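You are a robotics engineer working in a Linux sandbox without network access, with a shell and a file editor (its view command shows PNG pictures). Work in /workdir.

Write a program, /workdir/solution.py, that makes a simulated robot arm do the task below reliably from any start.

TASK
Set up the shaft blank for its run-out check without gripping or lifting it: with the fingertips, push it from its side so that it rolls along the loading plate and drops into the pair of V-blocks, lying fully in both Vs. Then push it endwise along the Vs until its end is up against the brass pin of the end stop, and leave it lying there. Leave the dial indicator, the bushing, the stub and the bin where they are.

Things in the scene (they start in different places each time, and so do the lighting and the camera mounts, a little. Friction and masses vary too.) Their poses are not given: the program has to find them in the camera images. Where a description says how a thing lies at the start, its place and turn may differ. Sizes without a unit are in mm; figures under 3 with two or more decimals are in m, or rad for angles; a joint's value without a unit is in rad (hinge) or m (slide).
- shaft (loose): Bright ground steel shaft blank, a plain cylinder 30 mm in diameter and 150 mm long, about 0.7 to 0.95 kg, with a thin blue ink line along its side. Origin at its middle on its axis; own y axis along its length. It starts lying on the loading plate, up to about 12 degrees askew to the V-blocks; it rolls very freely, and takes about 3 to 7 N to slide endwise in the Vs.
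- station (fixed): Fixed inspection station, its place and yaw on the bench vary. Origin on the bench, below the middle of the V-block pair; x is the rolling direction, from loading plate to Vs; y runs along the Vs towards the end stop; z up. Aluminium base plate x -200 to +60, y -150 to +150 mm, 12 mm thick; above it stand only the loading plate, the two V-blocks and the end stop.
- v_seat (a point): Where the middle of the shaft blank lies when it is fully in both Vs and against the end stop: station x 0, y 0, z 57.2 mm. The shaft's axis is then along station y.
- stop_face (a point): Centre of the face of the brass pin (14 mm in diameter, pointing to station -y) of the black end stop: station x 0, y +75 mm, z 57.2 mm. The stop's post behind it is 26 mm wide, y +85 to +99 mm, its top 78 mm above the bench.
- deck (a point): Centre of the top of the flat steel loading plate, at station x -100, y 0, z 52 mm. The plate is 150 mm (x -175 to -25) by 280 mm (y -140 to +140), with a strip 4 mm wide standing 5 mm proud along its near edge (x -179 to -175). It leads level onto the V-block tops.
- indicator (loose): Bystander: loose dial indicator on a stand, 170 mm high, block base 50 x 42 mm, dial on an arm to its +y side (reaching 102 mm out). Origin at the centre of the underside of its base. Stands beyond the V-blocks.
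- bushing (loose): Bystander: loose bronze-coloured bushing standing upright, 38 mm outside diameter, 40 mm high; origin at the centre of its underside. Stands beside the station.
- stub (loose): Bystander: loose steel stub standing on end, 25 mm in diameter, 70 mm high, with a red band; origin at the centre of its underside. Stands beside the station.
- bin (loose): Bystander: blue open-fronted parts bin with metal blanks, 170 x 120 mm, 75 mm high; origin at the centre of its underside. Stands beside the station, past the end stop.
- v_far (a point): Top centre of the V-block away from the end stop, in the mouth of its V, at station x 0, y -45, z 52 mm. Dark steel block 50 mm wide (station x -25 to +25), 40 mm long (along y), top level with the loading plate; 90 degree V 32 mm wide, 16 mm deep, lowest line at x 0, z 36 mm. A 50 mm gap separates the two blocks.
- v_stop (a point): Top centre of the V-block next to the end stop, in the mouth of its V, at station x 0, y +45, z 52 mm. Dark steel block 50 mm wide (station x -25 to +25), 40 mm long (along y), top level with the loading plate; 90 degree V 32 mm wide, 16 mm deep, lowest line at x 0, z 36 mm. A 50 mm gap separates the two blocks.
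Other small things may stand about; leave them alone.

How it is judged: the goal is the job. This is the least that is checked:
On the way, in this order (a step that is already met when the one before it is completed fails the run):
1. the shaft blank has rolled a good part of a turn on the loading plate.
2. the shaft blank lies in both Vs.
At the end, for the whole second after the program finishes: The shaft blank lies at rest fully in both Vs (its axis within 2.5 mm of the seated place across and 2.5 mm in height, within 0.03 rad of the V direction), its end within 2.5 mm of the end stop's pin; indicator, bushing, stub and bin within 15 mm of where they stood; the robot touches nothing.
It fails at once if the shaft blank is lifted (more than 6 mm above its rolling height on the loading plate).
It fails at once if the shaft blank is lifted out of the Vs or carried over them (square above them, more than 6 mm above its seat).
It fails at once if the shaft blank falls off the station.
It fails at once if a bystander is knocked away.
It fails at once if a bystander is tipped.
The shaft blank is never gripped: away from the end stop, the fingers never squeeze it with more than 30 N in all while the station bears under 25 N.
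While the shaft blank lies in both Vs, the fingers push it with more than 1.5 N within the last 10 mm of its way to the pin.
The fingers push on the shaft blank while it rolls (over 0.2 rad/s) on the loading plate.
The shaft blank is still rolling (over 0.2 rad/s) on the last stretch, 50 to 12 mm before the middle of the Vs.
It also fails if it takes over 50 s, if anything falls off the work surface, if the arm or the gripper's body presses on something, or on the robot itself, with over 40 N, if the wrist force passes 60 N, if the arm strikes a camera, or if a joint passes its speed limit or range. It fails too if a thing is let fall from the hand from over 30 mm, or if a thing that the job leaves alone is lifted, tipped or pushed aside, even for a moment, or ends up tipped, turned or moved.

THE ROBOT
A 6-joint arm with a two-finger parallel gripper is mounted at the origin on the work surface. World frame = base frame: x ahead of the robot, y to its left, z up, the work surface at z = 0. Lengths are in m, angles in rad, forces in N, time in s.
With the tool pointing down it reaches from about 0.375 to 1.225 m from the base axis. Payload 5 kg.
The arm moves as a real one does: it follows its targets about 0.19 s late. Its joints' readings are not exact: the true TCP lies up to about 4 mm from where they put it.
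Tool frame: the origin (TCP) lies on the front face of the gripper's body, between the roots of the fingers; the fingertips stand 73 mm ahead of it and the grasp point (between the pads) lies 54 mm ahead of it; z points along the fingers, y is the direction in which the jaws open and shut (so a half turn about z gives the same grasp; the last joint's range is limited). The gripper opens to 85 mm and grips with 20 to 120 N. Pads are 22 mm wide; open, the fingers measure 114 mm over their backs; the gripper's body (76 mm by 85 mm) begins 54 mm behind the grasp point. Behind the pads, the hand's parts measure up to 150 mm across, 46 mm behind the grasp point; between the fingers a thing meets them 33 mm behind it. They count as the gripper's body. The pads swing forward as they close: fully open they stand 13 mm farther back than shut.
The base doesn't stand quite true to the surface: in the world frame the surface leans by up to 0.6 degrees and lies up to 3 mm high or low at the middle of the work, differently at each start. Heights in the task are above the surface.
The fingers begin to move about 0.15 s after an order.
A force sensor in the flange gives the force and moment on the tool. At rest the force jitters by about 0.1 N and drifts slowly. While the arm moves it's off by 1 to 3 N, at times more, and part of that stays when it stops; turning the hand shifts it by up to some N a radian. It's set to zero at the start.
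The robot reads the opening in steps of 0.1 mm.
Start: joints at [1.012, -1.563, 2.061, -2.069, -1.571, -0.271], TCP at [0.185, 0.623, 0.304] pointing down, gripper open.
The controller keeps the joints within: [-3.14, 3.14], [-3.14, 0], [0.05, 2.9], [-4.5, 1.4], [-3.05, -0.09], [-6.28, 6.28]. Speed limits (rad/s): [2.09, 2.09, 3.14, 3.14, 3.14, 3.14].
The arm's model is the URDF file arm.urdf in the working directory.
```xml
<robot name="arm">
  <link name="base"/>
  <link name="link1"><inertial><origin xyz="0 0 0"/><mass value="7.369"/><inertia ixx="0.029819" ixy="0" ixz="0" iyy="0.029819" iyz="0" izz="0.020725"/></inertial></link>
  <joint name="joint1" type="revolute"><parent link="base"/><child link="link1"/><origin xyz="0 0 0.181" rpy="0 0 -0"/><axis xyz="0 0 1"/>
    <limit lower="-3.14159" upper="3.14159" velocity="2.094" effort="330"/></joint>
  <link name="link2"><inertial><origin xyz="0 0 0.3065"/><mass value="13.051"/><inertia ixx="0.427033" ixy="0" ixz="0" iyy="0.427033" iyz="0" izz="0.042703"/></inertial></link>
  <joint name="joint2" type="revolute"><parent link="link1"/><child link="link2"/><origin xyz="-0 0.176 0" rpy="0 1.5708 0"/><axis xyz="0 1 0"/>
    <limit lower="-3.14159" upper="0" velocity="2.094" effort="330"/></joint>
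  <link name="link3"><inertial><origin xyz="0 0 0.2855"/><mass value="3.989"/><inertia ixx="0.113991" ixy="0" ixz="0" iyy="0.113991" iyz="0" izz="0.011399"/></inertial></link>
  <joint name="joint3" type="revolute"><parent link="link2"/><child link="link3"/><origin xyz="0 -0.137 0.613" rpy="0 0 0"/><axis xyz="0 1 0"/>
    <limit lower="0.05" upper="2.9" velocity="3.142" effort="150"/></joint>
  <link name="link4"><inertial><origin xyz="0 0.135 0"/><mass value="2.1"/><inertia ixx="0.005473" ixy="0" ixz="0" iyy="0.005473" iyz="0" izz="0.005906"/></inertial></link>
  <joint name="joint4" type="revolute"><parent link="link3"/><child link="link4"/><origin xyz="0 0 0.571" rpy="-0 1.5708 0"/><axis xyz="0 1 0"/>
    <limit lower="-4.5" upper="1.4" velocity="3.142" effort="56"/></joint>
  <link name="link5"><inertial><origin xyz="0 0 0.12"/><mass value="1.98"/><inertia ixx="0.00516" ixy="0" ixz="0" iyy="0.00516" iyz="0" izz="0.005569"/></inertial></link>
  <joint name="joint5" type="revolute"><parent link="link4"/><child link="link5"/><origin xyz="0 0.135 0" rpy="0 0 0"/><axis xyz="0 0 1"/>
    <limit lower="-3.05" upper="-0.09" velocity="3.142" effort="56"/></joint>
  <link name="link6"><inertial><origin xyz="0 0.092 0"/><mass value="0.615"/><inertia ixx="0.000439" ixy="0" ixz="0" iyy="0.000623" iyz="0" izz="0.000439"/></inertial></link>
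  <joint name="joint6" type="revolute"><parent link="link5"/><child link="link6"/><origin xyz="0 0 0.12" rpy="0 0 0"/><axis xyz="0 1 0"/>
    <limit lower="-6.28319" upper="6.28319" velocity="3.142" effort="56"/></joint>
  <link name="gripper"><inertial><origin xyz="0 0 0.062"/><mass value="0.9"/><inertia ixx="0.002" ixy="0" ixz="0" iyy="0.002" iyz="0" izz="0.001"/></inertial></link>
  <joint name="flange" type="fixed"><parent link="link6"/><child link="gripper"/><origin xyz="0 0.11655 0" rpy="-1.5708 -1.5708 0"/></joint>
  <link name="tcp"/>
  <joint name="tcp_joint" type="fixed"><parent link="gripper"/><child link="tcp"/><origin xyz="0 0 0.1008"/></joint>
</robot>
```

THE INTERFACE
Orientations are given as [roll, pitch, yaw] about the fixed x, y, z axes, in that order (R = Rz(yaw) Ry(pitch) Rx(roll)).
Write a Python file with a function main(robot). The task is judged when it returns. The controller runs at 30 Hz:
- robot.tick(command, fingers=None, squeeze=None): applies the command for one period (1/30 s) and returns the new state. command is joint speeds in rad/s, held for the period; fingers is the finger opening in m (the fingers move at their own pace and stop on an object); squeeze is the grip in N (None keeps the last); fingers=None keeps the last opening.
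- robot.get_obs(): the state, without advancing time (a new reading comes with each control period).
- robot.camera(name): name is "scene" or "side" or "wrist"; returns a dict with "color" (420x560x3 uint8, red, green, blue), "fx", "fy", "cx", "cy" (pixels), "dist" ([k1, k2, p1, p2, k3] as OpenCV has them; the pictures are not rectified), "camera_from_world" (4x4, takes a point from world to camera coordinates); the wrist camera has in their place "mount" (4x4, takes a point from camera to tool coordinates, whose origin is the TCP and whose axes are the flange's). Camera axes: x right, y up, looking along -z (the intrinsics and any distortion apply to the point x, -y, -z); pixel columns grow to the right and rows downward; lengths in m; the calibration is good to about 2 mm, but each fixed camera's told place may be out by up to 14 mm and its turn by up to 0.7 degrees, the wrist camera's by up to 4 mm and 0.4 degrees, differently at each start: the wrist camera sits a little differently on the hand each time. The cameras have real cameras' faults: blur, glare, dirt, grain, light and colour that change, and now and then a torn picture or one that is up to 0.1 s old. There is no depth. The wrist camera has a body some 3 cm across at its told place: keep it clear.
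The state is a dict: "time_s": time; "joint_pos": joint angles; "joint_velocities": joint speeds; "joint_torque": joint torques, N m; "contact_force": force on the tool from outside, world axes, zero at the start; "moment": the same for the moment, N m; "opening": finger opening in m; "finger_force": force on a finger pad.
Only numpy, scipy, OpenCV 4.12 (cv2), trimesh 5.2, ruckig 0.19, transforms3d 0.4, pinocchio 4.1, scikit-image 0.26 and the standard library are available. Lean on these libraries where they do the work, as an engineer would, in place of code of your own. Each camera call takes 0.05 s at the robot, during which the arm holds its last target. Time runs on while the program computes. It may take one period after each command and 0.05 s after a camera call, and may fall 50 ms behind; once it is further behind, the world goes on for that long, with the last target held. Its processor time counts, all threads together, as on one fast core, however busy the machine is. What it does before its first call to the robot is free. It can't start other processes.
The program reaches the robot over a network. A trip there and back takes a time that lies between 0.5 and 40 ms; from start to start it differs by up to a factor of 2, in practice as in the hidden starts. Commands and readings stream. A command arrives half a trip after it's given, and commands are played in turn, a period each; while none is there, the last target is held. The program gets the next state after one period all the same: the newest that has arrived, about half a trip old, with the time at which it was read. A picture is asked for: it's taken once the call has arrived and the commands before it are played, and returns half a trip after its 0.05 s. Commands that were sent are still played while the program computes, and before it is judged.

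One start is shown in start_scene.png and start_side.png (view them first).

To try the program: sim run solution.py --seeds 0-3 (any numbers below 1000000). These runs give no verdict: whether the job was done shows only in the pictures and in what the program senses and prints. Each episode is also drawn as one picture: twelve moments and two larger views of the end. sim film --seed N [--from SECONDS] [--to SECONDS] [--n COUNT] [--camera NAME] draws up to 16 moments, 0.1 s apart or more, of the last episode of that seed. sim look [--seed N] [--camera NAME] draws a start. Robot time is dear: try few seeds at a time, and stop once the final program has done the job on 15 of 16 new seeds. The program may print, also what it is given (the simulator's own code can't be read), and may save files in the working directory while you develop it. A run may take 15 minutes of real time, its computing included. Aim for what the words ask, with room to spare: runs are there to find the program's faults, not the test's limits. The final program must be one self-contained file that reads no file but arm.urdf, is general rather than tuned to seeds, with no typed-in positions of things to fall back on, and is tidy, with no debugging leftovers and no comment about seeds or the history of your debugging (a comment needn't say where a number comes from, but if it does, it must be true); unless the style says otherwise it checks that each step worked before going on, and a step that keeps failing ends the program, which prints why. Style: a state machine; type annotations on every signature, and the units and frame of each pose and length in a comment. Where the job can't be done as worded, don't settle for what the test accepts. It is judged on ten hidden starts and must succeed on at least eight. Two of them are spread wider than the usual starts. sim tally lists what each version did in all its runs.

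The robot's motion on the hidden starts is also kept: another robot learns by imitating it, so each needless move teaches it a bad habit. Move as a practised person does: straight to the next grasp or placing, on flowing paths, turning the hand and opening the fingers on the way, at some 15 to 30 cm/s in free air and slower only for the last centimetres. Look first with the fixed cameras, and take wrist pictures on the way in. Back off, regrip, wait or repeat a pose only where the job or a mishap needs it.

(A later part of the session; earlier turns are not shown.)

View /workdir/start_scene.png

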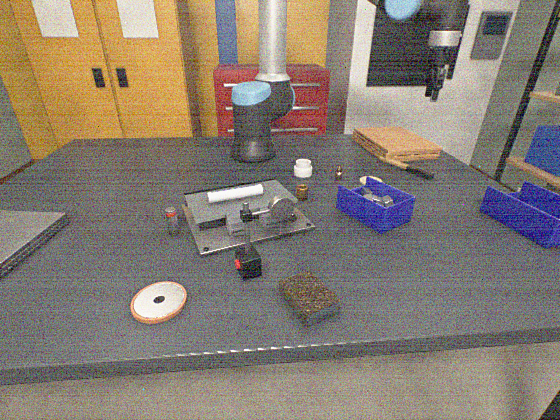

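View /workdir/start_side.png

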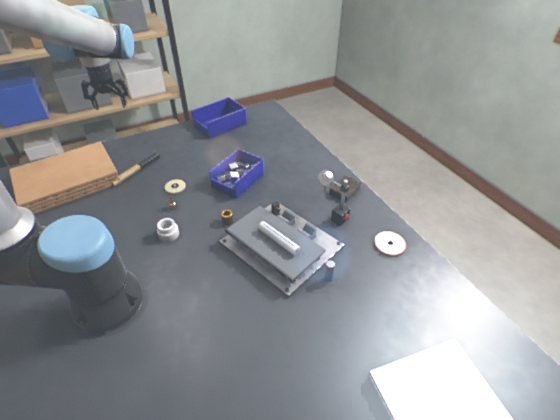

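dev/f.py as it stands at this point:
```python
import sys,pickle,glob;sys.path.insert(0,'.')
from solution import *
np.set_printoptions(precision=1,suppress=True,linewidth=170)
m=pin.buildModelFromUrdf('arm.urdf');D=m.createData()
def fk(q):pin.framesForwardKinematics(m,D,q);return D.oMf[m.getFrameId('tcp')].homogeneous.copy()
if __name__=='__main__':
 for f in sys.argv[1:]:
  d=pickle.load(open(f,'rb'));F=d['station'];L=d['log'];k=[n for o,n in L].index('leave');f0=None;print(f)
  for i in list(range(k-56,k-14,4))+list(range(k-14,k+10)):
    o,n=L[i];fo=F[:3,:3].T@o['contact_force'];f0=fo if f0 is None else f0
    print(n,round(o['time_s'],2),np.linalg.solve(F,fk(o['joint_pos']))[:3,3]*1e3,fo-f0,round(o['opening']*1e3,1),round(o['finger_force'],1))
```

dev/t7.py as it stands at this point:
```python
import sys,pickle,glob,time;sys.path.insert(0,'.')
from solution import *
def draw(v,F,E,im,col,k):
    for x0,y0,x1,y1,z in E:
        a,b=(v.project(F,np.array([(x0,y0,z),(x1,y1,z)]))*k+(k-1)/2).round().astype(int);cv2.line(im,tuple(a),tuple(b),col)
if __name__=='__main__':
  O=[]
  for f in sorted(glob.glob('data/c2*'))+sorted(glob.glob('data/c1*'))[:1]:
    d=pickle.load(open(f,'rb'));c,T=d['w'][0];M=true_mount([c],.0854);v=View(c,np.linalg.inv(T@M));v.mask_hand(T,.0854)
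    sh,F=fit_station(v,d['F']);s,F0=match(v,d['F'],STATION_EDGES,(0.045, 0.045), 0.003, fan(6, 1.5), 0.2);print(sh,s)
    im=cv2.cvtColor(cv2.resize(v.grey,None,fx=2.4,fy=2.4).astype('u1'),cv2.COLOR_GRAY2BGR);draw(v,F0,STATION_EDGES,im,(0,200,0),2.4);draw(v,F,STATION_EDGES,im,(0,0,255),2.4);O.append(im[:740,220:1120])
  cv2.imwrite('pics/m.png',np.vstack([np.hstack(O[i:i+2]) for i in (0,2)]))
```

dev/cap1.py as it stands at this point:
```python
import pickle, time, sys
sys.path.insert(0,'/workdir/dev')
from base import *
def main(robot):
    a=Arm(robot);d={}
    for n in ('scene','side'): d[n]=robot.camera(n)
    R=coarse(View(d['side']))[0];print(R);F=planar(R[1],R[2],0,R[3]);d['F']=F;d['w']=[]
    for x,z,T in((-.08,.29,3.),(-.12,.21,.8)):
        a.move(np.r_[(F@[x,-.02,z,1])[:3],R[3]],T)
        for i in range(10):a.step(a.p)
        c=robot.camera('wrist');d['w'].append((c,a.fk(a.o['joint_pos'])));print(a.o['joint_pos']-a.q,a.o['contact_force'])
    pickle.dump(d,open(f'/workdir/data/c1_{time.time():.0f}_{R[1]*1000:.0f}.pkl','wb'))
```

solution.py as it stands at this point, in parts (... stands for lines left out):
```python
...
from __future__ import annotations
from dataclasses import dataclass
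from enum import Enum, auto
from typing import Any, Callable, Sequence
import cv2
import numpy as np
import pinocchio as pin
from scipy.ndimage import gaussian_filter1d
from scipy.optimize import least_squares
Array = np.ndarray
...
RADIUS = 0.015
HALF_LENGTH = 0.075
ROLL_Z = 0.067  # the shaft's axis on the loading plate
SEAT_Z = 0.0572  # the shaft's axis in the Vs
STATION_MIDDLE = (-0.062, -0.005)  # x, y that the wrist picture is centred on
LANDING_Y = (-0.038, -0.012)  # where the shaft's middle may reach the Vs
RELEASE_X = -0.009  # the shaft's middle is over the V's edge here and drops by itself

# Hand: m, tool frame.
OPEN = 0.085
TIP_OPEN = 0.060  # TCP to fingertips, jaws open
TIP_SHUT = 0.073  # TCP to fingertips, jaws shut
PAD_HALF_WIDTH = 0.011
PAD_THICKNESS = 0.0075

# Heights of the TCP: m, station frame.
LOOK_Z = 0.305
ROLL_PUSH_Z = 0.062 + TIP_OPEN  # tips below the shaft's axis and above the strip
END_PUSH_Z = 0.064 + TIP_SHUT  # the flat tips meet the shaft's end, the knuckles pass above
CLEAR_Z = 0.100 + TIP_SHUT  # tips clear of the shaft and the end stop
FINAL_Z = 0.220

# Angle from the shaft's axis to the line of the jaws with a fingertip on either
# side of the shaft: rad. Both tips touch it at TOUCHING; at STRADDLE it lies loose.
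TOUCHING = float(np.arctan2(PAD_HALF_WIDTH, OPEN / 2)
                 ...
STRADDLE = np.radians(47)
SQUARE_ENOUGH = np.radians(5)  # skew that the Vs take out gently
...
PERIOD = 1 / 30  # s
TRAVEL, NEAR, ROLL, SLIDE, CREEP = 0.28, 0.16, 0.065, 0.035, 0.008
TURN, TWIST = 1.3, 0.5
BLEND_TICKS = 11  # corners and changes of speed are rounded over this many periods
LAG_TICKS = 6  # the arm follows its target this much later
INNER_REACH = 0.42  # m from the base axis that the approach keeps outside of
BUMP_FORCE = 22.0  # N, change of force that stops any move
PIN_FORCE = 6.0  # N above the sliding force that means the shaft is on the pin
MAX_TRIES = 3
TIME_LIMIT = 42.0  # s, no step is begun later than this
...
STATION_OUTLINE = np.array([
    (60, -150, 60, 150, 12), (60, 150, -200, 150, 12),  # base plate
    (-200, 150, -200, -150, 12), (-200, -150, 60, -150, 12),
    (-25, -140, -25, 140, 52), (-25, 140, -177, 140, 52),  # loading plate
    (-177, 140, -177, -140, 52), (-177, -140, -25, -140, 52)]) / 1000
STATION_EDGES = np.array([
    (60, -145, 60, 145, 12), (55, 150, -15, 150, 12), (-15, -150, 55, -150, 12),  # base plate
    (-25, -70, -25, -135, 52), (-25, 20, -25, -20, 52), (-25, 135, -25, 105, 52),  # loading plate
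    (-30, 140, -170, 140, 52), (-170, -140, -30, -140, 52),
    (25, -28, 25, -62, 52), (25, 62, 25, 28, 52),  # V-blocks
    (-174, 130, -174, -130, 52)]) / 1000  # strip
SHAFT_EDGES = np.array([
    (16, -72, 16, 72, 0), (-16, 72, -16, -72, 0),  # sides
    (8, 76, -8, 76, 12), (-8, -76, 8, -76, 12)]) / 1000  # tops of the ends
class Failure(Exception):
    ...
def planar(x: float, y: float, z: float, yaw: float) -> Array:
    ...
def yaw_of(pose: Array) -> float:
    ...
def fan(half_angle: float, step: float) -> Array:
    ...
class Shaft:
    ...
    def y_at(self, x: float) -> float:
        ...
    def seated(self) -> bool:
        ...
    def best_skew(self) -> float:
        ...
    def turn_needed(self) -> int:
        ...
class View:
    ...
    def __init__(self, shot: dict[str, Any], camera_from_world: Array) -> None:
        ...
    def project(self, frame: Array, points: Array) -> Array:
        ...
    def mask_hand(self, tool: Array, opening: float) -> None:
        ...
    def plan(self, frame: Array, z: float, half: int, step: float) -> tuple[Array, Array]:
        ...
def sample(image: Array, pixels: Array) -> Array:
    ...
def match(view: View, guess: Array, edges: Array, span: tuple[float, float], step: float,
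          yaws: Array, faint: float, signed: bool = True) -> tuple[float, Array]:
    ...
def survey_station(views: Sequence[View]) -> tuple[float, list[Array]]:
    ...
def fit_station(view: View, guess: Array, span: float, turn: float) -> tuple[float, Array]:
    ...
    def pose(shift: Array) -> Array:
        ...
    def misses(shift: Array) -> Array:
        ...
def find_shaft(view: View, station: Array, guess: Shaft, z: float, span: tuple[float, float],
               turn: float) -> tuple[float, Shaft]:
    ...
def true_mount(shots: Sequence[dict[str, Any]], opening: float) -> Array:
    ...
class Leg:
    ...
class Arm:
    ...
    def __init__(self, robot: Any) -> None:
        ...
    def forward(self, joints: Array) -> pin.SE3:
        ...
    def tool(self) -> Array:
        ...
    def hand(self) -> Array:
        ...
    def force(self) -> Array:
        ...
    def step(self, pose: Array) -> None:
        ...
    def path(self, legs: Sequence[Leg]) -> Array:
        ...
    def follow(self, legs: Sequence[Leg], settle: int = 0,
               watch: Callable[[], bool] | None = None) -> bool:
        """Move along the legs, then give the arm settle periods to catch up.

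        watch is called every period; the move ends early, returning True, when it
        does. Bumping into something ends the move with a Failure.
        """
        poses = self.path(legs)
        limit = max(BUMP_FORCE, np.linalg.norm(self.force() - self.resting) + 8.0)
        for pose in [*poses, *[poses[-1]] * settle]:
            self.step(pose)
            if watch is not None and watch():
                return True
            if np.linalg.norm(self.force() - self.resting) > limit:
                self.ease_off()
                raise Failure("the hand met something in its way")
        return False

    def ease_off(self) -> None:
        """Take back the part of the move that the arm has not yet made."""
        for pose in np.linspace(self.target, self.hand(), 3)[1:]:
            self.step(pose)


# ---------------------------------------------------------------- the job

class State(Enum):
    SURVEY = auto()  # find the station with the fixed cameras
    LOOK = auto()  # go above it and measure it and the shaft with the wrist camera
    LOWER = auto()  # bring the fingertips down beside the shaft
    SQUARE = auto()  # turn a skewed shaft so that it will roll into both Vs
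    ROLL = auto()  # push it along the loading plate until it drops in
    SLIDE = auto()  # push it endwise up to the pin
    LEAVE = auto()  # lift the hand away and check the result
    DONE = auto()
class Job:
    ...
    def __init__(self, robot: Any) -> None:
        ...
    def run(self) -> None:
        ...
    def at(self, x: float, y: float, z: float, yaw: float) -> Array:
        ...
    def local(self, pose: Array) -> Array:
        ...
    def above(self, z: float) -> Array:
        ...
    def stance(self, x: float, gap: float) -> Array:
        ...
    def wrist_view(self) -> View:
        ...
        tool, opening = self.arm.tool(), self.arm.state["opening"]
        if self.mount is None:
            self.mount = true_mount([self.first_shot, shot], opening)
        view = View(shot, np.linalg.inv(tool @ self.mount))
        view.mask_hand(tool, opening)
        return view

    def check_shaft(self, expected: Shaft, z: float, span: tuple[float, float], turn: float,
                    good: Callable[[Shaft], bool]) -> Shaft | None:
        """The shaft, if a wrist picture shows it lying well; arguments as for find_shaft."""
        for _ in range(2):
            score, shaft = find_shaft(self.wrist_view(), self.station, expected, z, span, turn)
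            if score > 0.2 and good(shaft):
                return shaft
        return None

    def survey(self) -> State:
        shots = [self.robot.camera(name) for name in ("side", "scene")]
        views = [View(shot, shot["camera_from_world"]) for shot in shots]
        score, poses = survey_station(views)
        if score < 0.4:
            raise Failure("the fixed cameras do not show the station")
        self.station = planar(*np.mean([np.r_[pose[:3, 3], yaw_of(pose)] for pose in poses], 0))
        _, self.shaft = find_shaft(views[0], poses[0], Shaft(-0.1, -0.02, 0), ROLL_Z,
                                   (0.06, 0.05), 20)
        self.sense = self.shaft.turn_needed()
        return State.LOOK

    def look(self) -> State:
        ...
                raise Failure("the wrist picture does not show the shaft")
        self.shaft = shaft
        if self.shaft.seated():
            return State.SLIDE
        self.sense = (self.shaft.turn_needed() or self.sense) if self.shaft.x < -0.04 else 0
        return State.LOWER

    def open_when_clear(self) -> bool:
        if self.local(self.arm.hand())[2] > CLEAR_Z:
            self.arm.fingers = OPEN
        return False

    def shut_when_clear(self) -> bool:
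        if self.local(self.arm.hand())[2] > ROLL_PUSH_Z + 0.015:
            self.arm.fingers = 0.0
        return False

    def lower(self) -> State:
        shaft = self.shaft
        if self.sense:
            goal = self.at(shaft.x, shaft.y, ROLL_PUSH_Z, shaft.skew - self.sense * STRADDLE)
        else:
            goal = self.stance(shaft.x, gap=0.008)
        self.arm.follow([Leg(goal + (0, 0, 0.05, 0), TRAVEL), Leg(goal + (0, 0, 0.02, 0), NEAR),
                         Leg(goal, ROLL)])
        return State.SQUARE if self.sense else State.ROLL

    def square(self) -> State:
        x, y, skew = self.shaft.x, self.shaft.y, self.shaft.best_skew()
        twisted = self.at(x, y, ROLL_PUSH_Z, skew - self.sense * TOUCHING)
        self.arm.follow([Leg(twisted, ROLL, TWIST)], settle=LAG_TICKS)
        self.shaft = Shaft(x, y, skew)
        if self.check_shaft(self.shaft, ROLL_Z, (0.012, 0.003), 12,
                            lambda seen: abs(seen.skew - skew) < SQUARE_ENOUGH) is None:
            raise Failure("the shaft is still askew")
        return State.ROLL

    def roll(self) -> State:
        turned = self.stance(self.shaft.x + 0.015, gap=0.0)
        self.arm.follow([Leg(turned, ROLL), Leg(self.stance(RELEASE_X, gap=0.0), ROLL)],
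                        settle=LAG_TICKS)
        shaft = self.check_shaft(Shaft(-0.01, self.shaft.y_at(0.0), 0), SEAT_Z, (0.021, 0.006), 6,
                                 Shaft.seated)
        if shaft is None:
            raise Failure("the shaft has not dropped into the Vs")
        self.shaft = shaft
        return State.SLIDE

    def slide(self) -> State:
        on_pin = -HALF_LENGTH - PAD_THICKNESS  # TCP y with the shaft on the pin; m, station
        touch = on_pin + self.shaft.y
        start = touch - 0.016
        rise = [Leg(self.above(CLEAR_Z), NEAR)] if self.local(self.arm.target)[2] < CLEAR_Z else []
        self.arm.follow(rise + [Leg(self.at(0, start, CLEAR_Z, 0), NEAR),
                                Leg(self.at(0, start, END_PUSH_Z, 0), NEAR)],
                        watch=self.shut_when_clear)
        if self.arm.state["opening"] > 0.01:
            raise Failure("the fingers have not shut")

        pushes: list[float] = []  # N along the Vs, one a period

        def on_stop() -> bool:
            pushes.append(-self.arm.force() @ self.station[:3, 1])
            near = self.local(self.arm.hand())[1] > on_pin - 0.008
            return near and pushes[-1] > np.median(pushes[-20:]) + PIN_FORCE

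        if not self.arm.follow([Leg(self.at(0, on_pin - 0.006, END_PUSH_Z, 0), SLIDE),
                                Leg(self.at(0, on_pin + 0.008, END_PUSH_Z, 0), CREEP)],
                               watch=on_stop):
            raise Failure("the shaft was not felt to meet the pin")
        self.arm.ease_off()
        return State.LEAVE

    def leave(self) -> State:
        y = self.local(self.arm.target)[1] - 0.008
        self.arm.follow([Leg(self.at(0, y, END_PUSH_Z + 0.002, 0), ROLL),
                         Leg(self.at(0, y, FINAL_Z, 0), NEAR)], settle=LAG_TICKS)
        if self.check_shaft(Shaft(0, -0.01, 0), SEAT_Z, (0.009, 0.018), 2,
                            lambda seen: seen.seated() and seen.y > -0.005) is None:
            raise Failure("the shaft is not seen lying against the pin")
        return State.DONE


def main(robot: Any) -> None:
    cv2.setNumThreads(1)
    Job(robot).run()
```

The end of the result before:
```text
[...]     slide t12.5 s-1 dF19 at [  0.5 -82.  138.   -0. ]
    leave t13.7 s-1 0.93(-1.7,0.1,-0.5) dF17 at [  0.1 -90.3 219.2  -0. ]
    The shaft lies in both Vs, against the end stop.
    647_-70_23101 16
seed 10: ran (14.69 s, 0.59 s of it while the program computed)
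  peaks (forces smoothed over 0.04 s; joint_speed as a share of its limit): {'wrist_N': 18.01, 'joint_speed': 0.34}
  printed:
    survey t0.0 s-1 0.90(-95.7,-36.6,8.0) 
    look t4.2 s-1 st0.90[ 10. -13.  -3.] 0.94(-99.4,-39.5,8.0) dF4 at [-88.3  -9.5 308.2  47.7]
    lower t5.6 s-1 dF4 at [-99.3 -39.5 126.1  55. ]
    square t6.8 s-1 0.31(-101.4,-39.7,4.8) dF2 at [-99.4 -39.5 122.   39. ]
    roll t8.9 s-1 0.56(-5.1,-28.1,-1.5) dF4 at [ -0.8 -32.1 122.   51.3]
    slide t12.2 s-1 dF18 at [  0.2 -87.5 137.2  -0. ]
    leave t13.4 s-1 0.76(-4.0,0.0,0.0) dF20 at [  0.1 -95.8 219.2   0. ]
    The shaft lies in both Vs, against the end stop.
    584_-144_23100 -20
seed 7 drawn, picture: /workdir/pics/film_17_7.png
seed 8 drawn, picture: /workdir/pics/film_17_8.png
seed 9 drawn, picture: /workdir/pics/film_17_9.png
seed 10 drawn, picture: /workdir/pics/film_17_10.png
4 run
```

```bash
cd /workdir; python3 dev/f.py data/r_647* data/r_584* | awk 'NR%2==0'; cat > dev/v.py <<'E'
import sys,pickle,glob;sys.path[:0]=['.','dev']
from f import *
from t7 import draw
R=[];P=np.full((900,1600,3),255,'u1')
for k,f in enumerate(sys.argv[1:5]):
  d=pickle.load(open(f,'rb'));I=[]
  for s in d['shots'][2:]:
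    v=View(s['c'],np.linalg.inv(fk(s['o']['joint_pos'])@d['mount']));im=cv2.cvtColor(v.grey.astype('u1'),cv2.COLOR_GRAY2BGR);draw(v,d['station'],STATION_EDGES,im,(0,0,255),1);I.append(im)
  R.append(np.hstack((I+[I[0]*0]*3)[:4]))
  t=np.array([o['time_s'] for o,n in d['log']]);T=np.array([fk(o['joint_pos']) for o,n in d['log']]);ok=np.r_[True,np.diff(t)>1e-3];t=t[ok];T=T[ok]
  sp=np.linalg.norm(np.diff(T[:,:3,3],axis=0),axis=1)/np.diff(t);w=np.abs(np.diff([yaw_of(x) for x in T]))/np.diff(t)
  for y,c in((sp*600,(255,0,0)),(w*100,(0,150,0))):cv2.polylines(P,[np.c_[t[1:]*100,220*(k+1)-y].astype('i4')],False,c)
  cv2.line(P,(0,220*(k+1)),(1600,220*(k+1)),(0,0,0))
cv2.imwrite('pics/m.png',cv2.resize(np.vstack(R),None,fx=.85,fy=.85));cv2.imwrite('pics/t.png',P)
E
python3 dev/v.py data/r_*
```

View /workdir/pics/m.png

View /workdir/pics/t.png

View /workdir/pics/film_17_10.png

```text
slide 10.69 [  -0.  -112.2  138.2] [0. 0. 0.] 0.0 0.0
slide 10.96 [   0.  -107.9  137.1] [0.7 0.1 0.7] 0.0 0.0
slide 11.22 [  0.1 -99.6 137.2] [ 0.3 -7.5 -2.3] -0.0 3.0
slide 11.49 [  0.1 -91.3 137.2] [-0.3 -7.4 -1.2] -0.0 3.0
slide 11.76 [  0.1 -87.4 137.3] [-0.1 -7.3 -2.3] -0.0 3.1
slide 12.03 [  0.5 -85.3 137.8] [ 0.7 -5.6  7.1] -0.0 3.3
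slide 12.12 [  0.5 -84.5 137.8] [ 0.4 -4.9  7.1] -0.0 3.6
slide 12.19 [  0.5 -84.  137.9] [ 0.7 -5.7  7.2] -0.0 3.7
slide 12.26 [  0.5 -83.5 137.9] [ 0.7 -5.8  7.5] -0.0 3.7
slide 12.32 [  0.6 -83.  137.9] [ 0.9 -5.5  7.6] -0.0 3.8
slide 12.39 [  0.5 -82.5 137.9] [ 0.9 -5.5  7.5] -0.0 5.6
slide 12.46 [  0.5 -82.2 138. ] [  1.1 -13.3   3.1] -0.0 8.0
slide 12.53 [  0.5 -82.  138. ] [  1.2 -17.4  -0. ] -0.0 9.2
leave 12.59 [  0.5 -82.3 138.2] [  1.3 -14.2  -1.6] -0.0 7.7
leave 12.66 [  0.6 -82.4 138.2] [  0.9 -10.1  -1.4] -0.0 5.9
leave 12.72 [  0.6 -82.8 138.2] [ 0.3 -4.1  1. ] -0.0 2.8
leave 12.79 [  0.5 -83.2 138.3] [-0.   0.8 -0.1] -0.0 0.3
leave 12.86 [  0.3 -84.5 139.2] [ 0.6  0.1 -0.4] 0.0 0.0
slide 10.33 [   0.3 -123.   157.5] [0. 0. 0.] 0.0 0.0
slide 10.6 [  -0.  -126.2  139.5] [ 0.   0.9 -0.3] 0.0 0.0
slide 10.87 [   0.  -123.6  137.2] [-1.1  0.2  0.4] 0.0 0.0
slide 11.13 [   0.1 -115.7  137.1] [-0.1 -5.6 -0.5] -0.0 2.9
slide 11.4 [   0.1 -106.5  137.1] [-0.9 -6.1 -0.8] -0.0 3.1
slide 11.67 [  0.1 -97.2 137.1] [-1.5 -6.2 -1. ] -0.0 3.2
slide 11.77 [  0.1 -93.8 137.1] [-1.  -6.2 -0.7] -0.0 3.3
slide 11.83 [  0.1 -92.  137.2] [-1.3 -6.4 -0.3] -0.0 3.3
slide 11.9 [  0.1 -90.4 137.1] [-1.2 -6.6 -0.7] -0.0 3.3
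slide 11.97 [  0.1 -89.2 137.2] [-0.4 -6.3 -0.6] -0.0 3.3
slide 12.03 [  0.1 -88.3 137.1] [-0.5 -6.1 -0.8] -0.0 3.5
slide 12.1 [  0.1 -87.8 137.2] [ -0.9 -14.2  -1.7] -0.0 6.7
slide 12.17 [  0.2 -87.5 137.2] [ -1.  -18.   -1.6] -0.0 8.4
leave 12.23 [  0.2 -87.7 137.3] [ -1.  -16.   -2.3] -0.0 7.2
leave 12.3 [  0.2 -88.  137.3] [ -0.8 -12.3  -2.5] -0.0 5.6
leave 12.37 [  0.2 -88.3 137.3] [-0.1 -7.4 -2.2] -0.0 3.4
leave 12.43 [  0.1 -88.9 137.6] [-0.1 -0.2  0.1] -0.0 0.4
leave 12.5 [  0.  -90.1 138.6] [-0.6  1.  -0.1] -0.0 0.0
```

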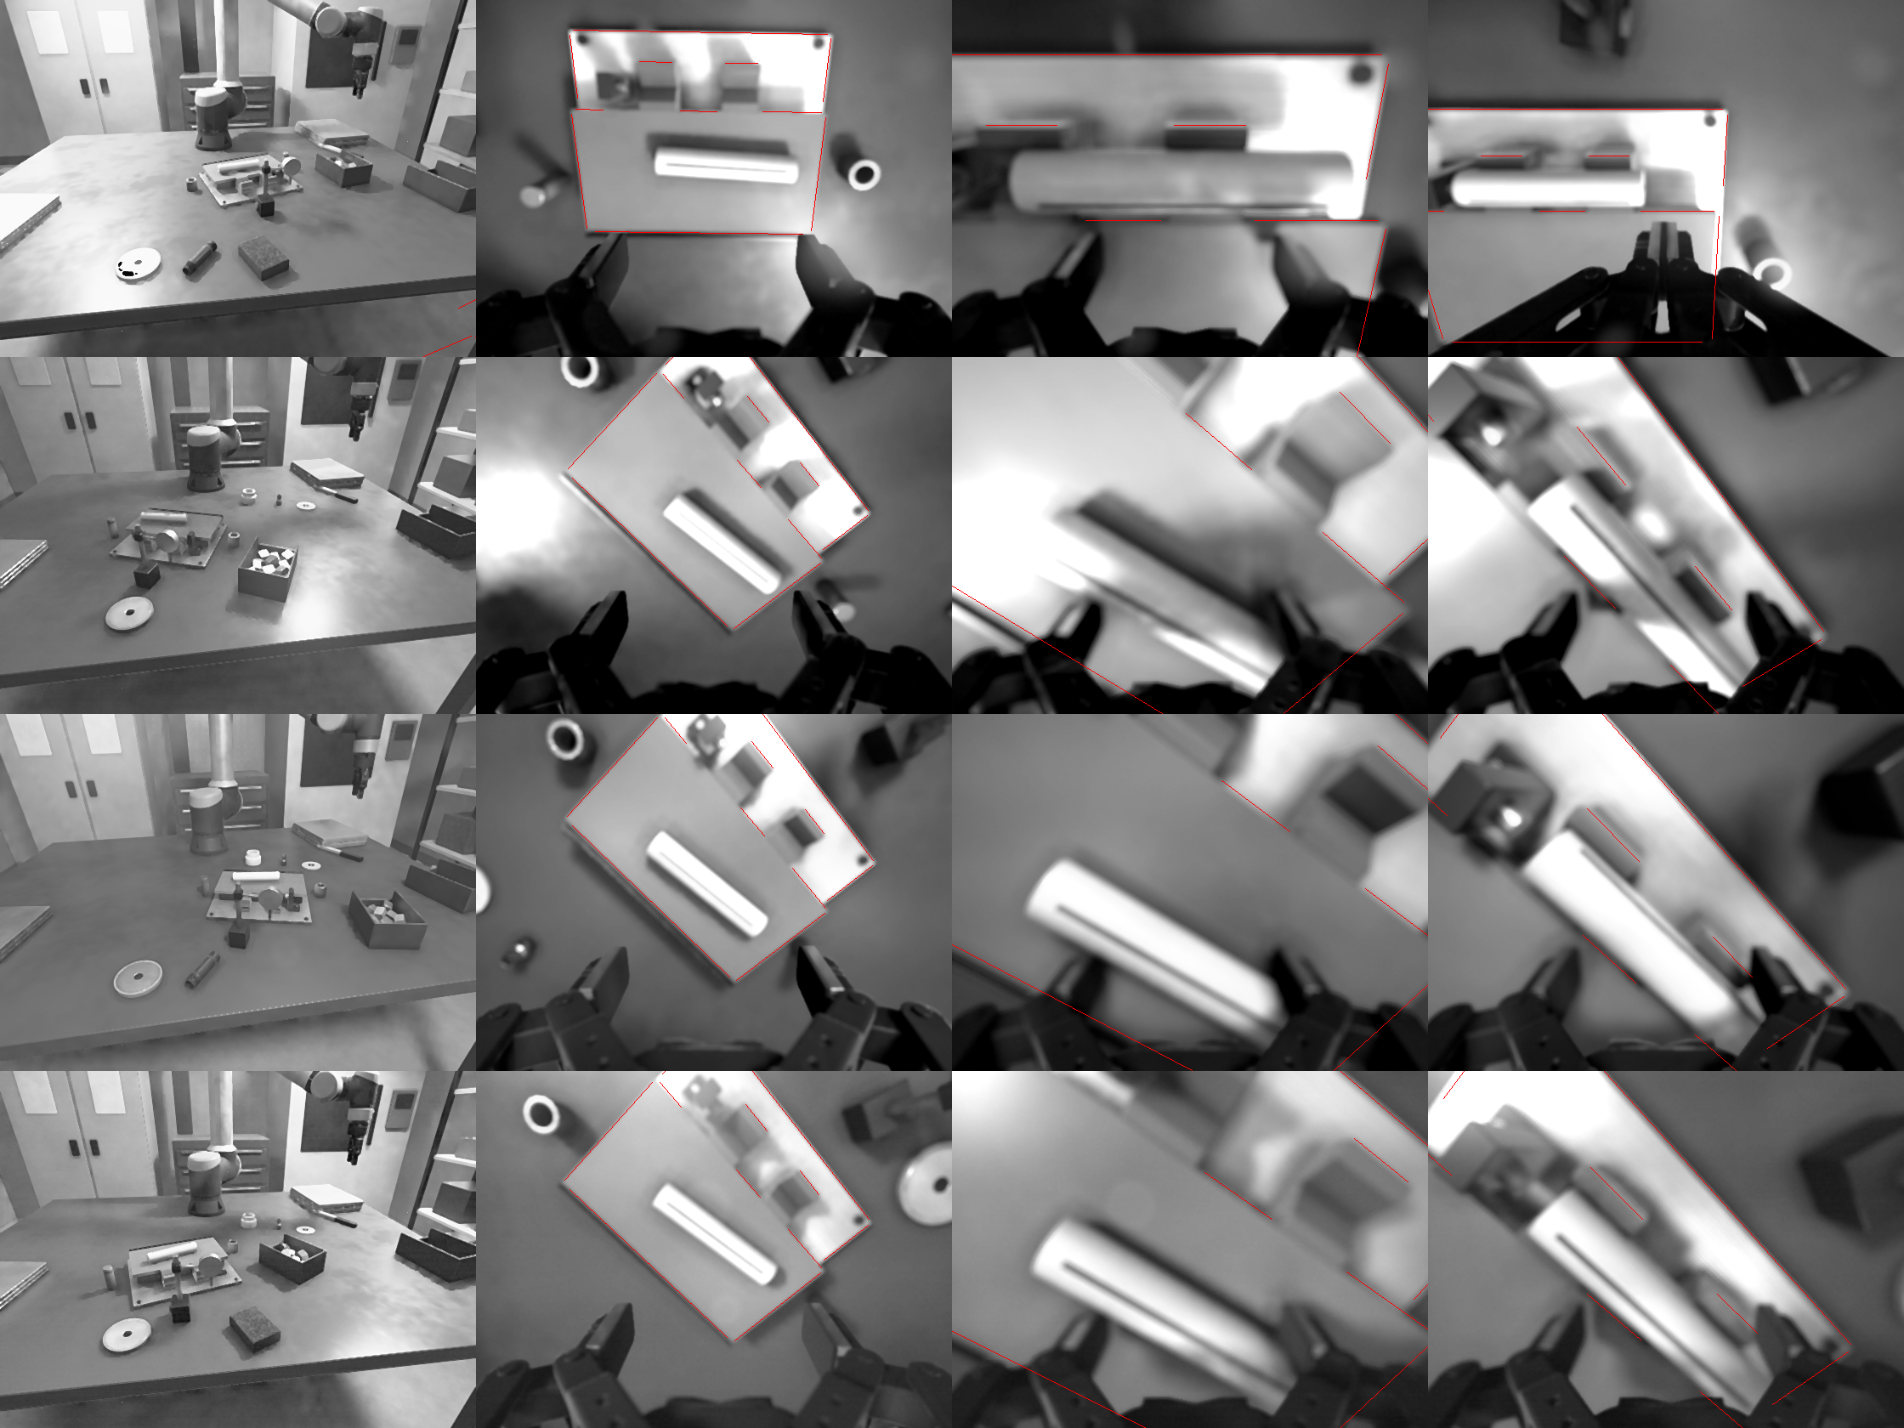

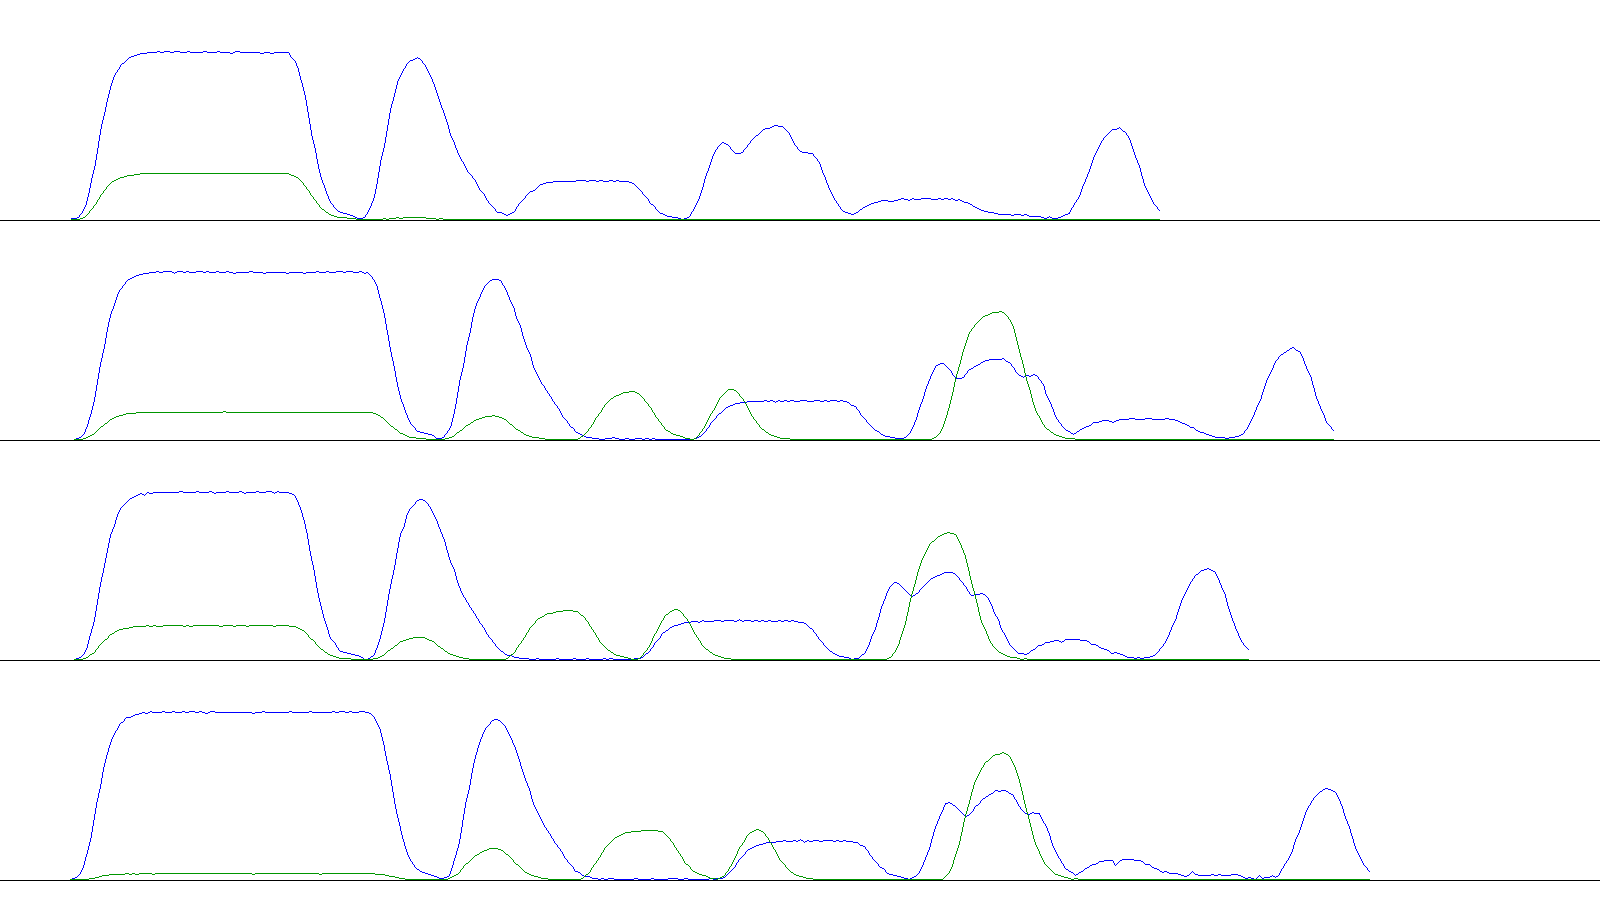

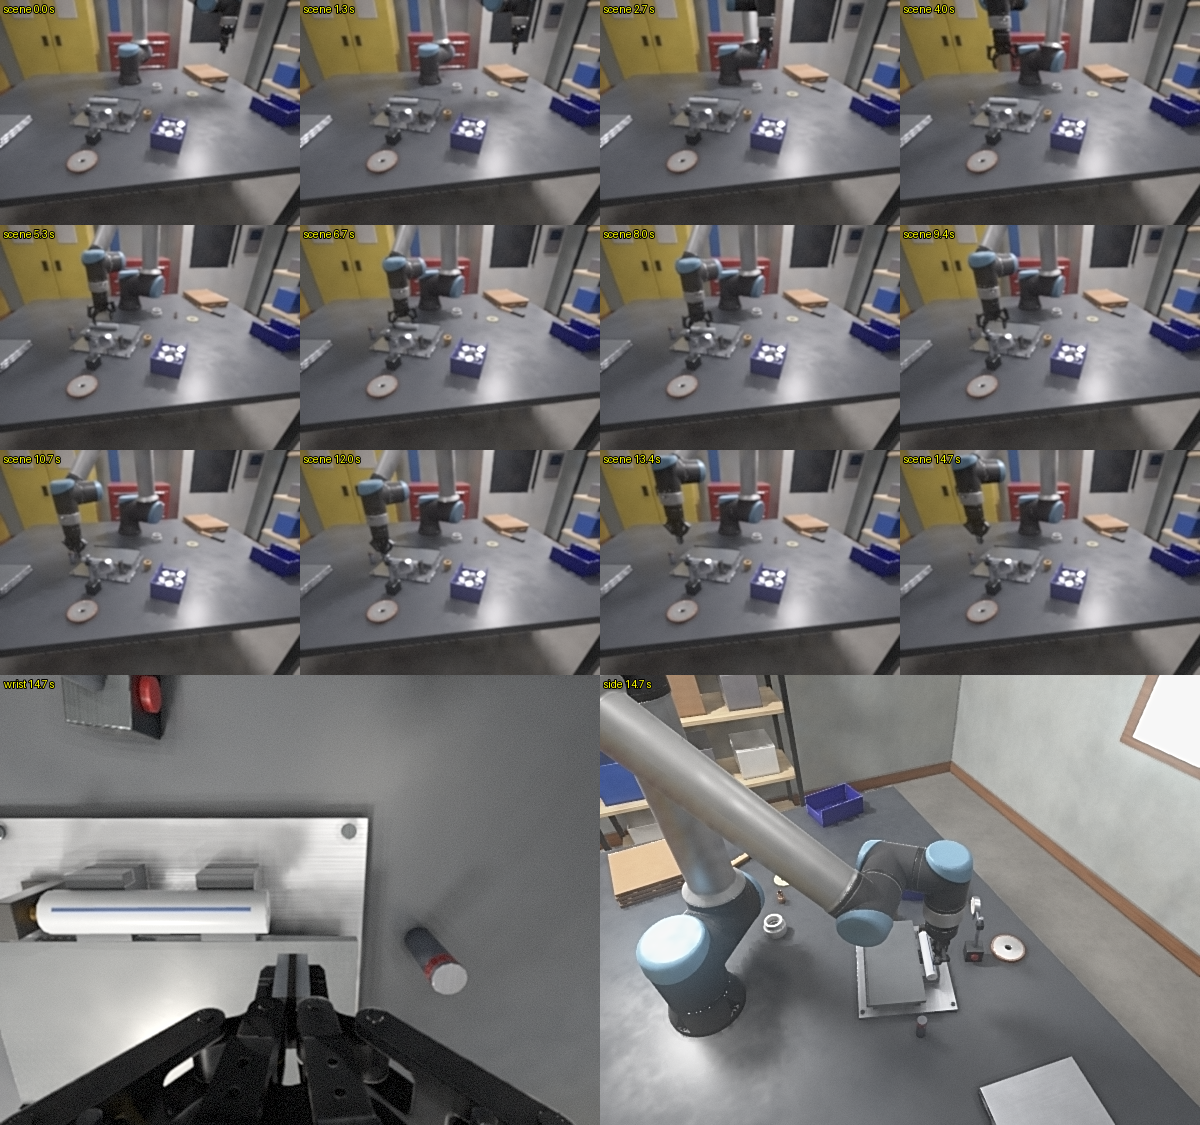

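```bash
cd /workdir; cat > dev/g.py <<'E'
import sys;sys.path[:0]=['.','dev']
from f import *
for f in sys.argv[1:]:
  d=pickle.load(open(f,'rb'));F=d['station'];L=d['log'];N=[n for o,n in L];k=N.index('leave') if 'leave' in N else len(N);k0=N.index('slide')
  P=np.array([np.linalg.solve(F,fk(o['joint_pos']))[:3,3]*1e3 for o,n in L]);ff=np.array([o['finger_force'] for o,n in L]);i=k0+np.argmax(ff[k0:k]>1)
  s=[s for s in d['shots'] if s['state']=='roll'][0]['shaft'];pr=(s['y']-s['x']*np.tan(s['skew']))*1e3
  Fz=np.array([o['contact_force'][2] for o,n in L])
  mx={n:round(max(o['finger_force'] for o,m in L if m==n),1) for n in dict.fromkeys(N)}
  print(f[7:-10],'pred %.1f felt %.1f pin %.1f startgap %.1f z %.1f Fz %.1f..%.1f'%(pr,P[i,1]-P[k-1,1]-.5,P[k-1,1],P[i,1]-P[k0:k,1].min(),P[i,2],(Fz[i:k]-Fz[i-3]).min(),(Fz[i:k]-Fz[i-3]).max()),mx)
E
python3 dev/g.py data/old/r_* data/r_*
```

```text
d/r_545_55 pred -28.9 felt -33.8 pin -85.5 startgap 12.4 z 127.4 Fz -0.1..3.5 {'look': 0.0, 'lower': 0.0, 'square': 1.7, 'roll': 1.7, 'slide': 11.3, 'leave': 10.7}
d/r_611_121 pred -13.2 felt -16.3 pin -89.3 startgap 8.7 z 126.6 Fz 1.3..5.8 {'look': 14.3, 'lower': 0.0, 'square': 1.6, 'roll': 1.3, 'slide': 18.1, 'leave': 14.4}
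d/r_614_-142 pred -31.3 felt -29.7 pin -88.4 startgap 8.7 z 126.8 Fz -1.6..0.5 {'look': 0.0, 'lower': 0.0, 'roll': 3.0, 'slide': 10.7, 'leave': 9.9}
518_131 pred -36.6 felt -35.2 pin -83.9 startgap 9.7 z 137.0 Fz -2.4..-0.3 {'look': 0.0, 'lower': 0.0, 'roll': 1.4, 'slide': 6.2, 'leave': 5.9}
584_-144 pred -32.0 felt -29.7 pin -87.5 startgap 9.7 z 137.1 Fz -1.5..0.2 {'look': 0.0, 'lower': 0.0, 'square': 2.1, 'roll': 2.1, 'slide': 8.4, 'leave': 8.0}
612_120 pred -18.0 felt -16.4 pin -86.6 startgap 8.7 z 137.0 Fz -0.3..1.6 {'look': 0.0, 'lower': 0.0, 'square': 1.6, 'roll': 1.3, 'slide': 7.7, 'leave': 7.5}
647_-70 pred -18.0 felt -21.0 pin -82.0 startgap 9.7 z 137.0 Fz -2.0..8.6 {'look': 0.0, 'lower': 0.0, 'square': 3.1, 'roll': 2.7, 'slide': 9.2, 'leave': 8.7}
```

```bash
cd /workdir; python3 - <<'E'
s=open('solution.py').read()
def rep(a,b):
    global s
    assert s.count(a)==1,a
    s=s.replace(a,b)
rep("PAD_THICKNESS = 0.0075","FINGER_BACK = 0.013  # jaws' middle to the back of a shut finger, where it meets the shaft")
rep("END_PUSH_Z = 0.064 + TIP_SHUT  # the flat tips meet the shaft's end, the knuckles pass above","END_PUSH_Z = SEAT_Z + TIP_SHUT  # tips level with the seated shaft's axis")
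rep('''                self.ease_off()
                raise Failure("the hand met something in its way")
        return False
''','''                self.back_away()
                raise Failure("the hand met something in its way")
        return False
''')
rep('''            self.step(pose)


# ---''','''            self.step(pose)

    def back_away(self) -> None:
        """Give way by 8 mm to whatever presses on the hand."""
        push = self.force() - self.resting
        self.ease_off()
        for pose in self.path([Leg(self.target + np.r_[0.008 * push / np.linalg.norm(push), 0], ROLL)]):
            self.step(pose)


# ---''')
a=s.index("    def check_shaft(");b=s.index("    def survey(self)")
s=s[:a]+'''    def sees_shaft(self, expected: Shaft, z: float, span: tuple[float, float], turn: float,
                   good: Callable[[Shaft], bool]) -> bool:
        """Whether a wrist picture, or a second one, shows the shaft lying as good asks.

        The other arguments are those of find_shaft.
        """
        for _ in range(2):
            score, shaft = find_shaft(self.wrist_view(), self.station, expected, z, span, turn)
            if score > 0.2 and good(shaft):
                return True
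        return False

    def open_when_clear(self) -> bool:
        """A watch for Arm.follow that opens the jaws once the hand is high enough."""
        if self.local(self.arm.hand())[2] > CLEAR_Z:
            self.arm.fingers = OPEN
        return False

    def shut_when_clear(self) -> bool:
        """A watch for Arm.follow that shuts the jaws once the tips are above the shaft."""
        if self.local(self.arm.hand())[2] > ROLL_PUSH_Z + 0.015:
            self.arm.fingers = 0.0
        return False

    def withdraw(self) -> None:
        """Take the fingers off the shaft's end and lift the hand."""
        y = self.local(self.arm.target)[1] - 0.010
        self.arm.follow([Leg(self.at(0, y, END_PUSH_Z, 0), ROLL),
                         Leg(self.at(0, y, FINAL_Z, 0), NEAR)], settle=LAG_TICKS)

'''+s[b:]
a=s.index("    def open_when_clear(self) -> bool:\n        if");b=s.index("def main(")
s=s[:a]+'''    def lower(self) -> State:
        shaft = self.shaft
        if self.sense:
            goal = self.at(shaft.x, shaft.y, ROLL_PUSH_Z, shaft.skew - self.sense * STRADDLE)
        else:
            goal = self.stance(shaft.x, gap=0.008)
        self.arm.follow([Leg(goal + (0, 0, 0.05, 0), TRAVEL), Leg(goal + (0, 0, 0.02, 0), NEAR),
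                         Leg(goal, ROLL)])
        return State.SQUARE if self.sense else State.ROLL

    def square(self) -> State:
        loose = self.arm.target
        x, y, skew = self.shaft.x, self.shaft.y, self.shaft.best_skew()
        twisted = self.at(x, y, ROLL_PUSH_Z, skew - self.sense * TOUCHING)
        self.arm.follow([Leg(twisted, ROLL, TWIST)], settle=LAG_TICKS)
        self.shaft = Shaft(x, y, skew)
        if not self.sees_shaft(self.shaft, ROLL_Z, (0.012, 0.003), 12,
                               lambda seen: abs(seen.skew - skew) < SQUARE_ENOUGH):
            self.arm.follow([Leg((loose + twisted) / 2, ROLL, TWIST)])
            raise Failure("the shaft is still askew")
        return State.ROLL

    def roll(self) -> State:
        under_way = self.stance(min(self.shaft.x + 0.015, RELEASE_X), gap=0.0)
        self.arm.follow([Leg(under_way, ROLL), Leg(self.stance(RELEASE_X, gap=0.0), ROLL)],
                        settle=LAG_TICKS)
        self.shaft = Shaft(0.0, self.shaft.y_at(0.0), 0.0)
        if not self.sees_shaft(Shaft(-0.01, self.shaft.y, 0), SEAT_Z, (0.021, 0.006), 6,
                               Shaft.seated):
            raise Failure("the shaft has not dropped into the Vs")
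        return State.SLIDE

    def slide(self) -> State:
        on_pin = -HALF_LENGTH - FINGER_BACK  # TCP y with the shaft on the pin; m, station
        start = on_pin + self.shaft.y - 0.012
        rise = [Leg(self.above(CLEAR_Z), NEAR)] if self.local(self.arm.target)[2] < CLEAR_Z else []
        self.arm.follow(rise + [Leg(self.at(0, start, CLEAR_Z, 0), NEAR),
                                Leg(self.at(0, start, END_PUSH_Z, 0), NEAR)],
                        watch=self.shut_when_clear)
        if self.arm.state["opening"] > 0.01:
            raise Failure("the fingers have not shut")

        pushes: list[float] = []  # N along the Vs, one a period

        def meets_pin() -> bool:
            pushes.append(-self.arm.force() @ self.station[:3, 1])
            near = self.local(self.arm.hand())[1] > on_pin - 0.007
            return near and pushes[-1] > np.median(pushes[-12:]) + PIN_FORCE

        if not self.arm.follow([Leg(self.at(0, on_pin - 0.005, END_PUSH_Z, 0), SLIDE),
                                Leg(self.at(0, on_pin + 0.010, END_PUSH_Z, 0), CREEP)],
                               watch=meets_pin):
            self.withdraw()
            raise Failure("the shaft was not felt to meet the pin")
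        self.arm.ease_off()
        return State.LEAVE

    def leave(self) -> State:
        self.withdraw()
        if not self.sees_shaft(Shaft(0, -0.01, 0), SEAT_Z, (0.009, 0.018), 2,
                               lambda seen: seen.seated() and seen.y > -0.003):
            raise Failure("the shaft is not seen lying against the pin")
        return State.DONE


'''+s[b:]
open('solution.py','w').write(s)
E
cat > dev/fault.py <<'E'
import sys
sys.path[:0]=['/workdir','/workdir/dev']
import solution as S, rec
def once(name,attr,val):
    f=getattr(S.Job,name);n=[0]
    def g(self):
        old=getattr(S,attr);n[0]+=1
        if n[0]==1:setattr(S,attr,val)
        try:return f(self)
        finally:setattr(S,attr,old)
    setattr(S.Job,name,g)
once('square','TOUCHING',S.STRADDLE)
once('roll','RELEASE_X',-0.035)
once('slide','FINGER_BACK',0.03)
main=rec.main
E
mv data/r_* data/old; sim run dev/fault.py --seeds 3; sim run dev/rec.py --seeds 11-14; python3 dev/g.py data/r_*
```

```text
seed 3: ran (31.57 s, 0.83 s of it while the program computed)
  peaks (forces smoothed over 0.04 s; joint_speed as a share of its limit): {'wrist_N': 14.22, 'joint_speed': 0.43}
  printed:
    survey t0.0 s1 0.57(-118.0,-30.0,-9.0) 
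    look t4.2 s1 st0.87[-8.  2. -6.] 0.97(-117.7,-30.2,-8.0) dF5 at [-67.7  10.7 311.6 -46.6]
    lower t5.7 s1 dF3 at [-117.7  -30.2  125.5  -55. ]
    square t7.1 s1 0.52(-119.9,-32.0,-5.5) 0.52(-119.9,-32.0,-5.5) dF1 at [-117.7  -30.2  122.   -50. ]
    SQUARE failed: the shaft is still askew.
    look t8.8 s1 st0.87[-0.  1.  1.] 0.97(-116.6,-29.4,-8.0) dF3 at [-76.2  11.1 304.1 -47.1]
    lower t10.2 s1 dF4 at [-116.5  -29.4  125.5  -55. ]
    square t11.5 s1 0.53(-117.6,-32.4,0.0) dF3 at [-116.6  -29.4  122.   -34.7]
    roll t13.6 s1 0.41(-35.7,-34.8,-4.5) 0.40(-35.7,-34.8,-4.5) dF5 at [-26.6 -29.4 122.  -47. ]
    ROLL failed: the shaft has not dropped into the Vs.
    look t15.2 s0 st0.81[-0. -0.  0.] 0.93(-32.3,-31.0,-2.0) dF2 at [-75.5  11.7 304.4 -47. ]
    lower t16.7 s0 dF4 at [-67.8 -29.7 125.9  -0. ]
    roll t17.8 s0 0.94(-2.0,-30.1,-0.0) dF11 at [-36.8 -30.9 122.   -0. ]
    slide t24.1 s0 dF9 at [   0.1 -105.1  218.8    0. ]
    SLIDE failed: the shaft was not felt to meet the pin.
    look t25.3 s0 st0.98[-1.  2. -0.] 0.41(-150.8,-54.3,2.5) 0.86(0.0,-10.0,-0.0) dF3 at [-82.9  -6.4 304.9  -0.1]
    slide t28.9 s0 dF16 at [  0.2 -86.8 130.6  -0. ]
    leave t30.3 s0 0.96(-1.0,1.0,-0.5) dF15 at [  0.1 -97.  219.3  -0. ]
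    The shaft lies in both Vs, against the end stop.
    602_-89_23210 4
seed 3 drawn, picture: /workdir/pics/film_18_3.png
1 run
seed 11: ran (15.47 s, 0.5 s of it while the program computed)
  peaks (forces smoothed over 0.04 s; joint_speed as a share of its limit): {'wrist_N': 17.96, 'joint_speed': 0.49}
  printed:
    survey t0.0 s1 0.74(-115.5,-10.1,-9.5) 
    look t3.9 s1 st0.88[-3.  0. -6.] 0.91(-116.6,-15.3,-9.0) dF6 at [-74.6  10.8 311.2 -46.3]
    lower t5.3 s1 dF3 at [-116.6  -15.3  125.9  -56. ]
    square t6.7 s1 0.49(-117.6,-15.3,-2.3) dF2 at [-116.6  -15.3  122.   -36. ]
    roll t9.0 s1 0.61(-5.0,-19.0,-0.0) dF3 at [ -0.8 -18.  122.  -48.3]
    slide t12.8 s1 dF21 at [  0.  -84.8 130.2  -0. ]
    leave t14.2 s1 0.92(-3.6,2.1,-0.5) dF19 at [  0.  -95.  219.3  -0. ]
    The shaft lies in both Vs, against the end stop.
    604_-66_23226 -27
seed 12: ran (15.22 s, 0.56 s of it while the program computed)
  peaks (forces smoothed over 0.04 s; joint_speed as a share of its limit): {'wrist_N': 18.9, 'joint_speed': 0.49}
  printed:
    survey t0.0 s1 0.78(-106.4,-33.1,-10.0) 
    look t3.4 s1 st0.95[-6. -9. -2.] 0.98(-105.9,-35.5,-8.5) dF6 at [-71.1  20.7 307.6 -46. ]
    lower t4.9 s1 dF3 at [-105.9  -35.5  125.1  -55.5]
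    square t6.3 s1 0.59(-106.0,-37.5,0.9) dF2 at [-106.   -35.5  121.9  -32.8]
    roll t8.5 s1 0.66(-3.0,-34.0,0.5) dF4 at [ -0.8 -32.1 122.  -45.1]
    slide t12.6 s1 dF21 at [ -0.1 -85.5 130.1  -0. ]
    leave t13.9 s1 0.86(-1.0,2.0,-0.5) dF21 at [  0.1 -95.8 219.3  -0. ]
    The shaft lies in both Vs, against the end stop.
    568_74_23226 -19
seed 13: ran (15.02 s, 0.56 s of it while the program computed)
  peaks (forces smoothed over 0.04 s; joint_speed as a share of its limit): {'wrist_N': 20.38, 'joint_speed': 0.48}
  printed:
    survey t0.0 s1 0.74(-115.5,-10.6,-10.5) 
    look t3.3 s1 st0.84[ 5. -3. -2.] 0.96(-117.6,-15.1,-11.0) dF9 at [-81.9  15.5 307.1 -47. ]
    lower t4.8 s1 dF3 at [-117.5  -15.1  125.3  -58. ]
    square t6.2 s1 0.58(-119.5,-16.2,-0.9) dF4 at [-117.6  -15.1  122.   -36. ]
    roll t8.6 s1 0.68(-4.0,-18.8,2.0) dF4 at [ -0.7 -18.  122.  -48.4]
    slide t12.4 s1 dF21 at [  0.1 -84.6 130.2  -0. ]
    leave t13.7 s1 0.91(-2.6,2.1,-0.5) dF22 at [  0.1 -94.8 219.2  -0. ]
    The shaft lies in both Vs, against the end stop.
    633_165_23227 -14
seed 14: ran (15.26 s, 0.63 s of it while the program computed)
  peaks (forces smoothed over 0.04 s; joint_speed as a share of its limit): {'wrist_N': 13.52, 'joint_speed': 0.36}
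  printed:
    survey t0.0 s-1 0.89(-90.4,-25.0,5.5) 
    look t4.4 s-1 st0.90[-0.  2. -2.] 0.97(-92.3,-27.3,5.0) dF3 at [-74.9 -23.6 306.8  47.4]
    lower t5.8 s-1 dF3 at [-92.3 -27.2 125.5  52. ]
    square t7.0 s-1 0.59(-92.3,-25.3,0.0) dF2 at [-92.3 -27.2 122.   34.6]
    roll t9.0 s-1 0.71(-1.8,-21.6,-1.0) dF3 at [ -0.8 -27.2 122.   47. ]
    slide t12.6 s-1 dF14 at [  0.2 -88.4 130.8  -0. ]
    leave t14.0 s-1 0.89(0.0,-1.0,-0.5) dF15 at [  0.  -98.7 219.2   0. ]
    The shaft lies in both Vs, against the end stop.
    506_-125_23227 21
seed 11 drawn, picture: /workdir/pics/film_22_11.png
seed 12 drawn, picture: /workdir/pics/film_22_12.png
seed 13 drawn, picture: /workdir/pics/film_22_13.png
seed 14 drawn, picture: /workdir/pics/film_22_14.png
4 run
506_-125 pred -27.3 felt -24.7 pin -88.4 startgap 14.3 z 130.2 Fz -3.0..-1.1 {'look': 0.0, 'lower': 0.0, 'square': 2.7, 'roll': 2.2, 'slide': 7.0, 'leave': 6.5}
568_74 pred -32.0 felt -33.7 pin -85.5 startgap 13.1 z 130.2 Fz -0.9..0.7 {'look': 0.0, 'lower': 0.0, 'square': 1.8, 'roll': 1.7, 'slide': 10.0, 'leave': 9.6}
602_-89 pred -29.4 felt -32.5 pin -86.8 startgap 31.6 z 130.7 Fz -3.1..2.2 {'look': 0.0, 'lower': 0.0, 'square': 2.8, 'roll': 4.3, 'slide': 7.5, 'leave': 6.9}
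604_-66 pred -18.0 felt -20.5 pin -84.8 startgap 13.1 z 130.2 Fz -0.5..0.8 {'look': 0.0, 'lower': 0.0, 'square': 2.3, 'roll': 1.7, 'slide': 9.6, 'leave': 9.1}
633_165 pred -18.0 felt -21.6 pin -84.6 startgap 12.1 z 130.2 Fz 1.5..4.3 {'look': 0.0, 'lower': 0.0, 'square': 2.1, 'roll': 2.1, 'slide': 10.7, 'leave': 10.2}
```

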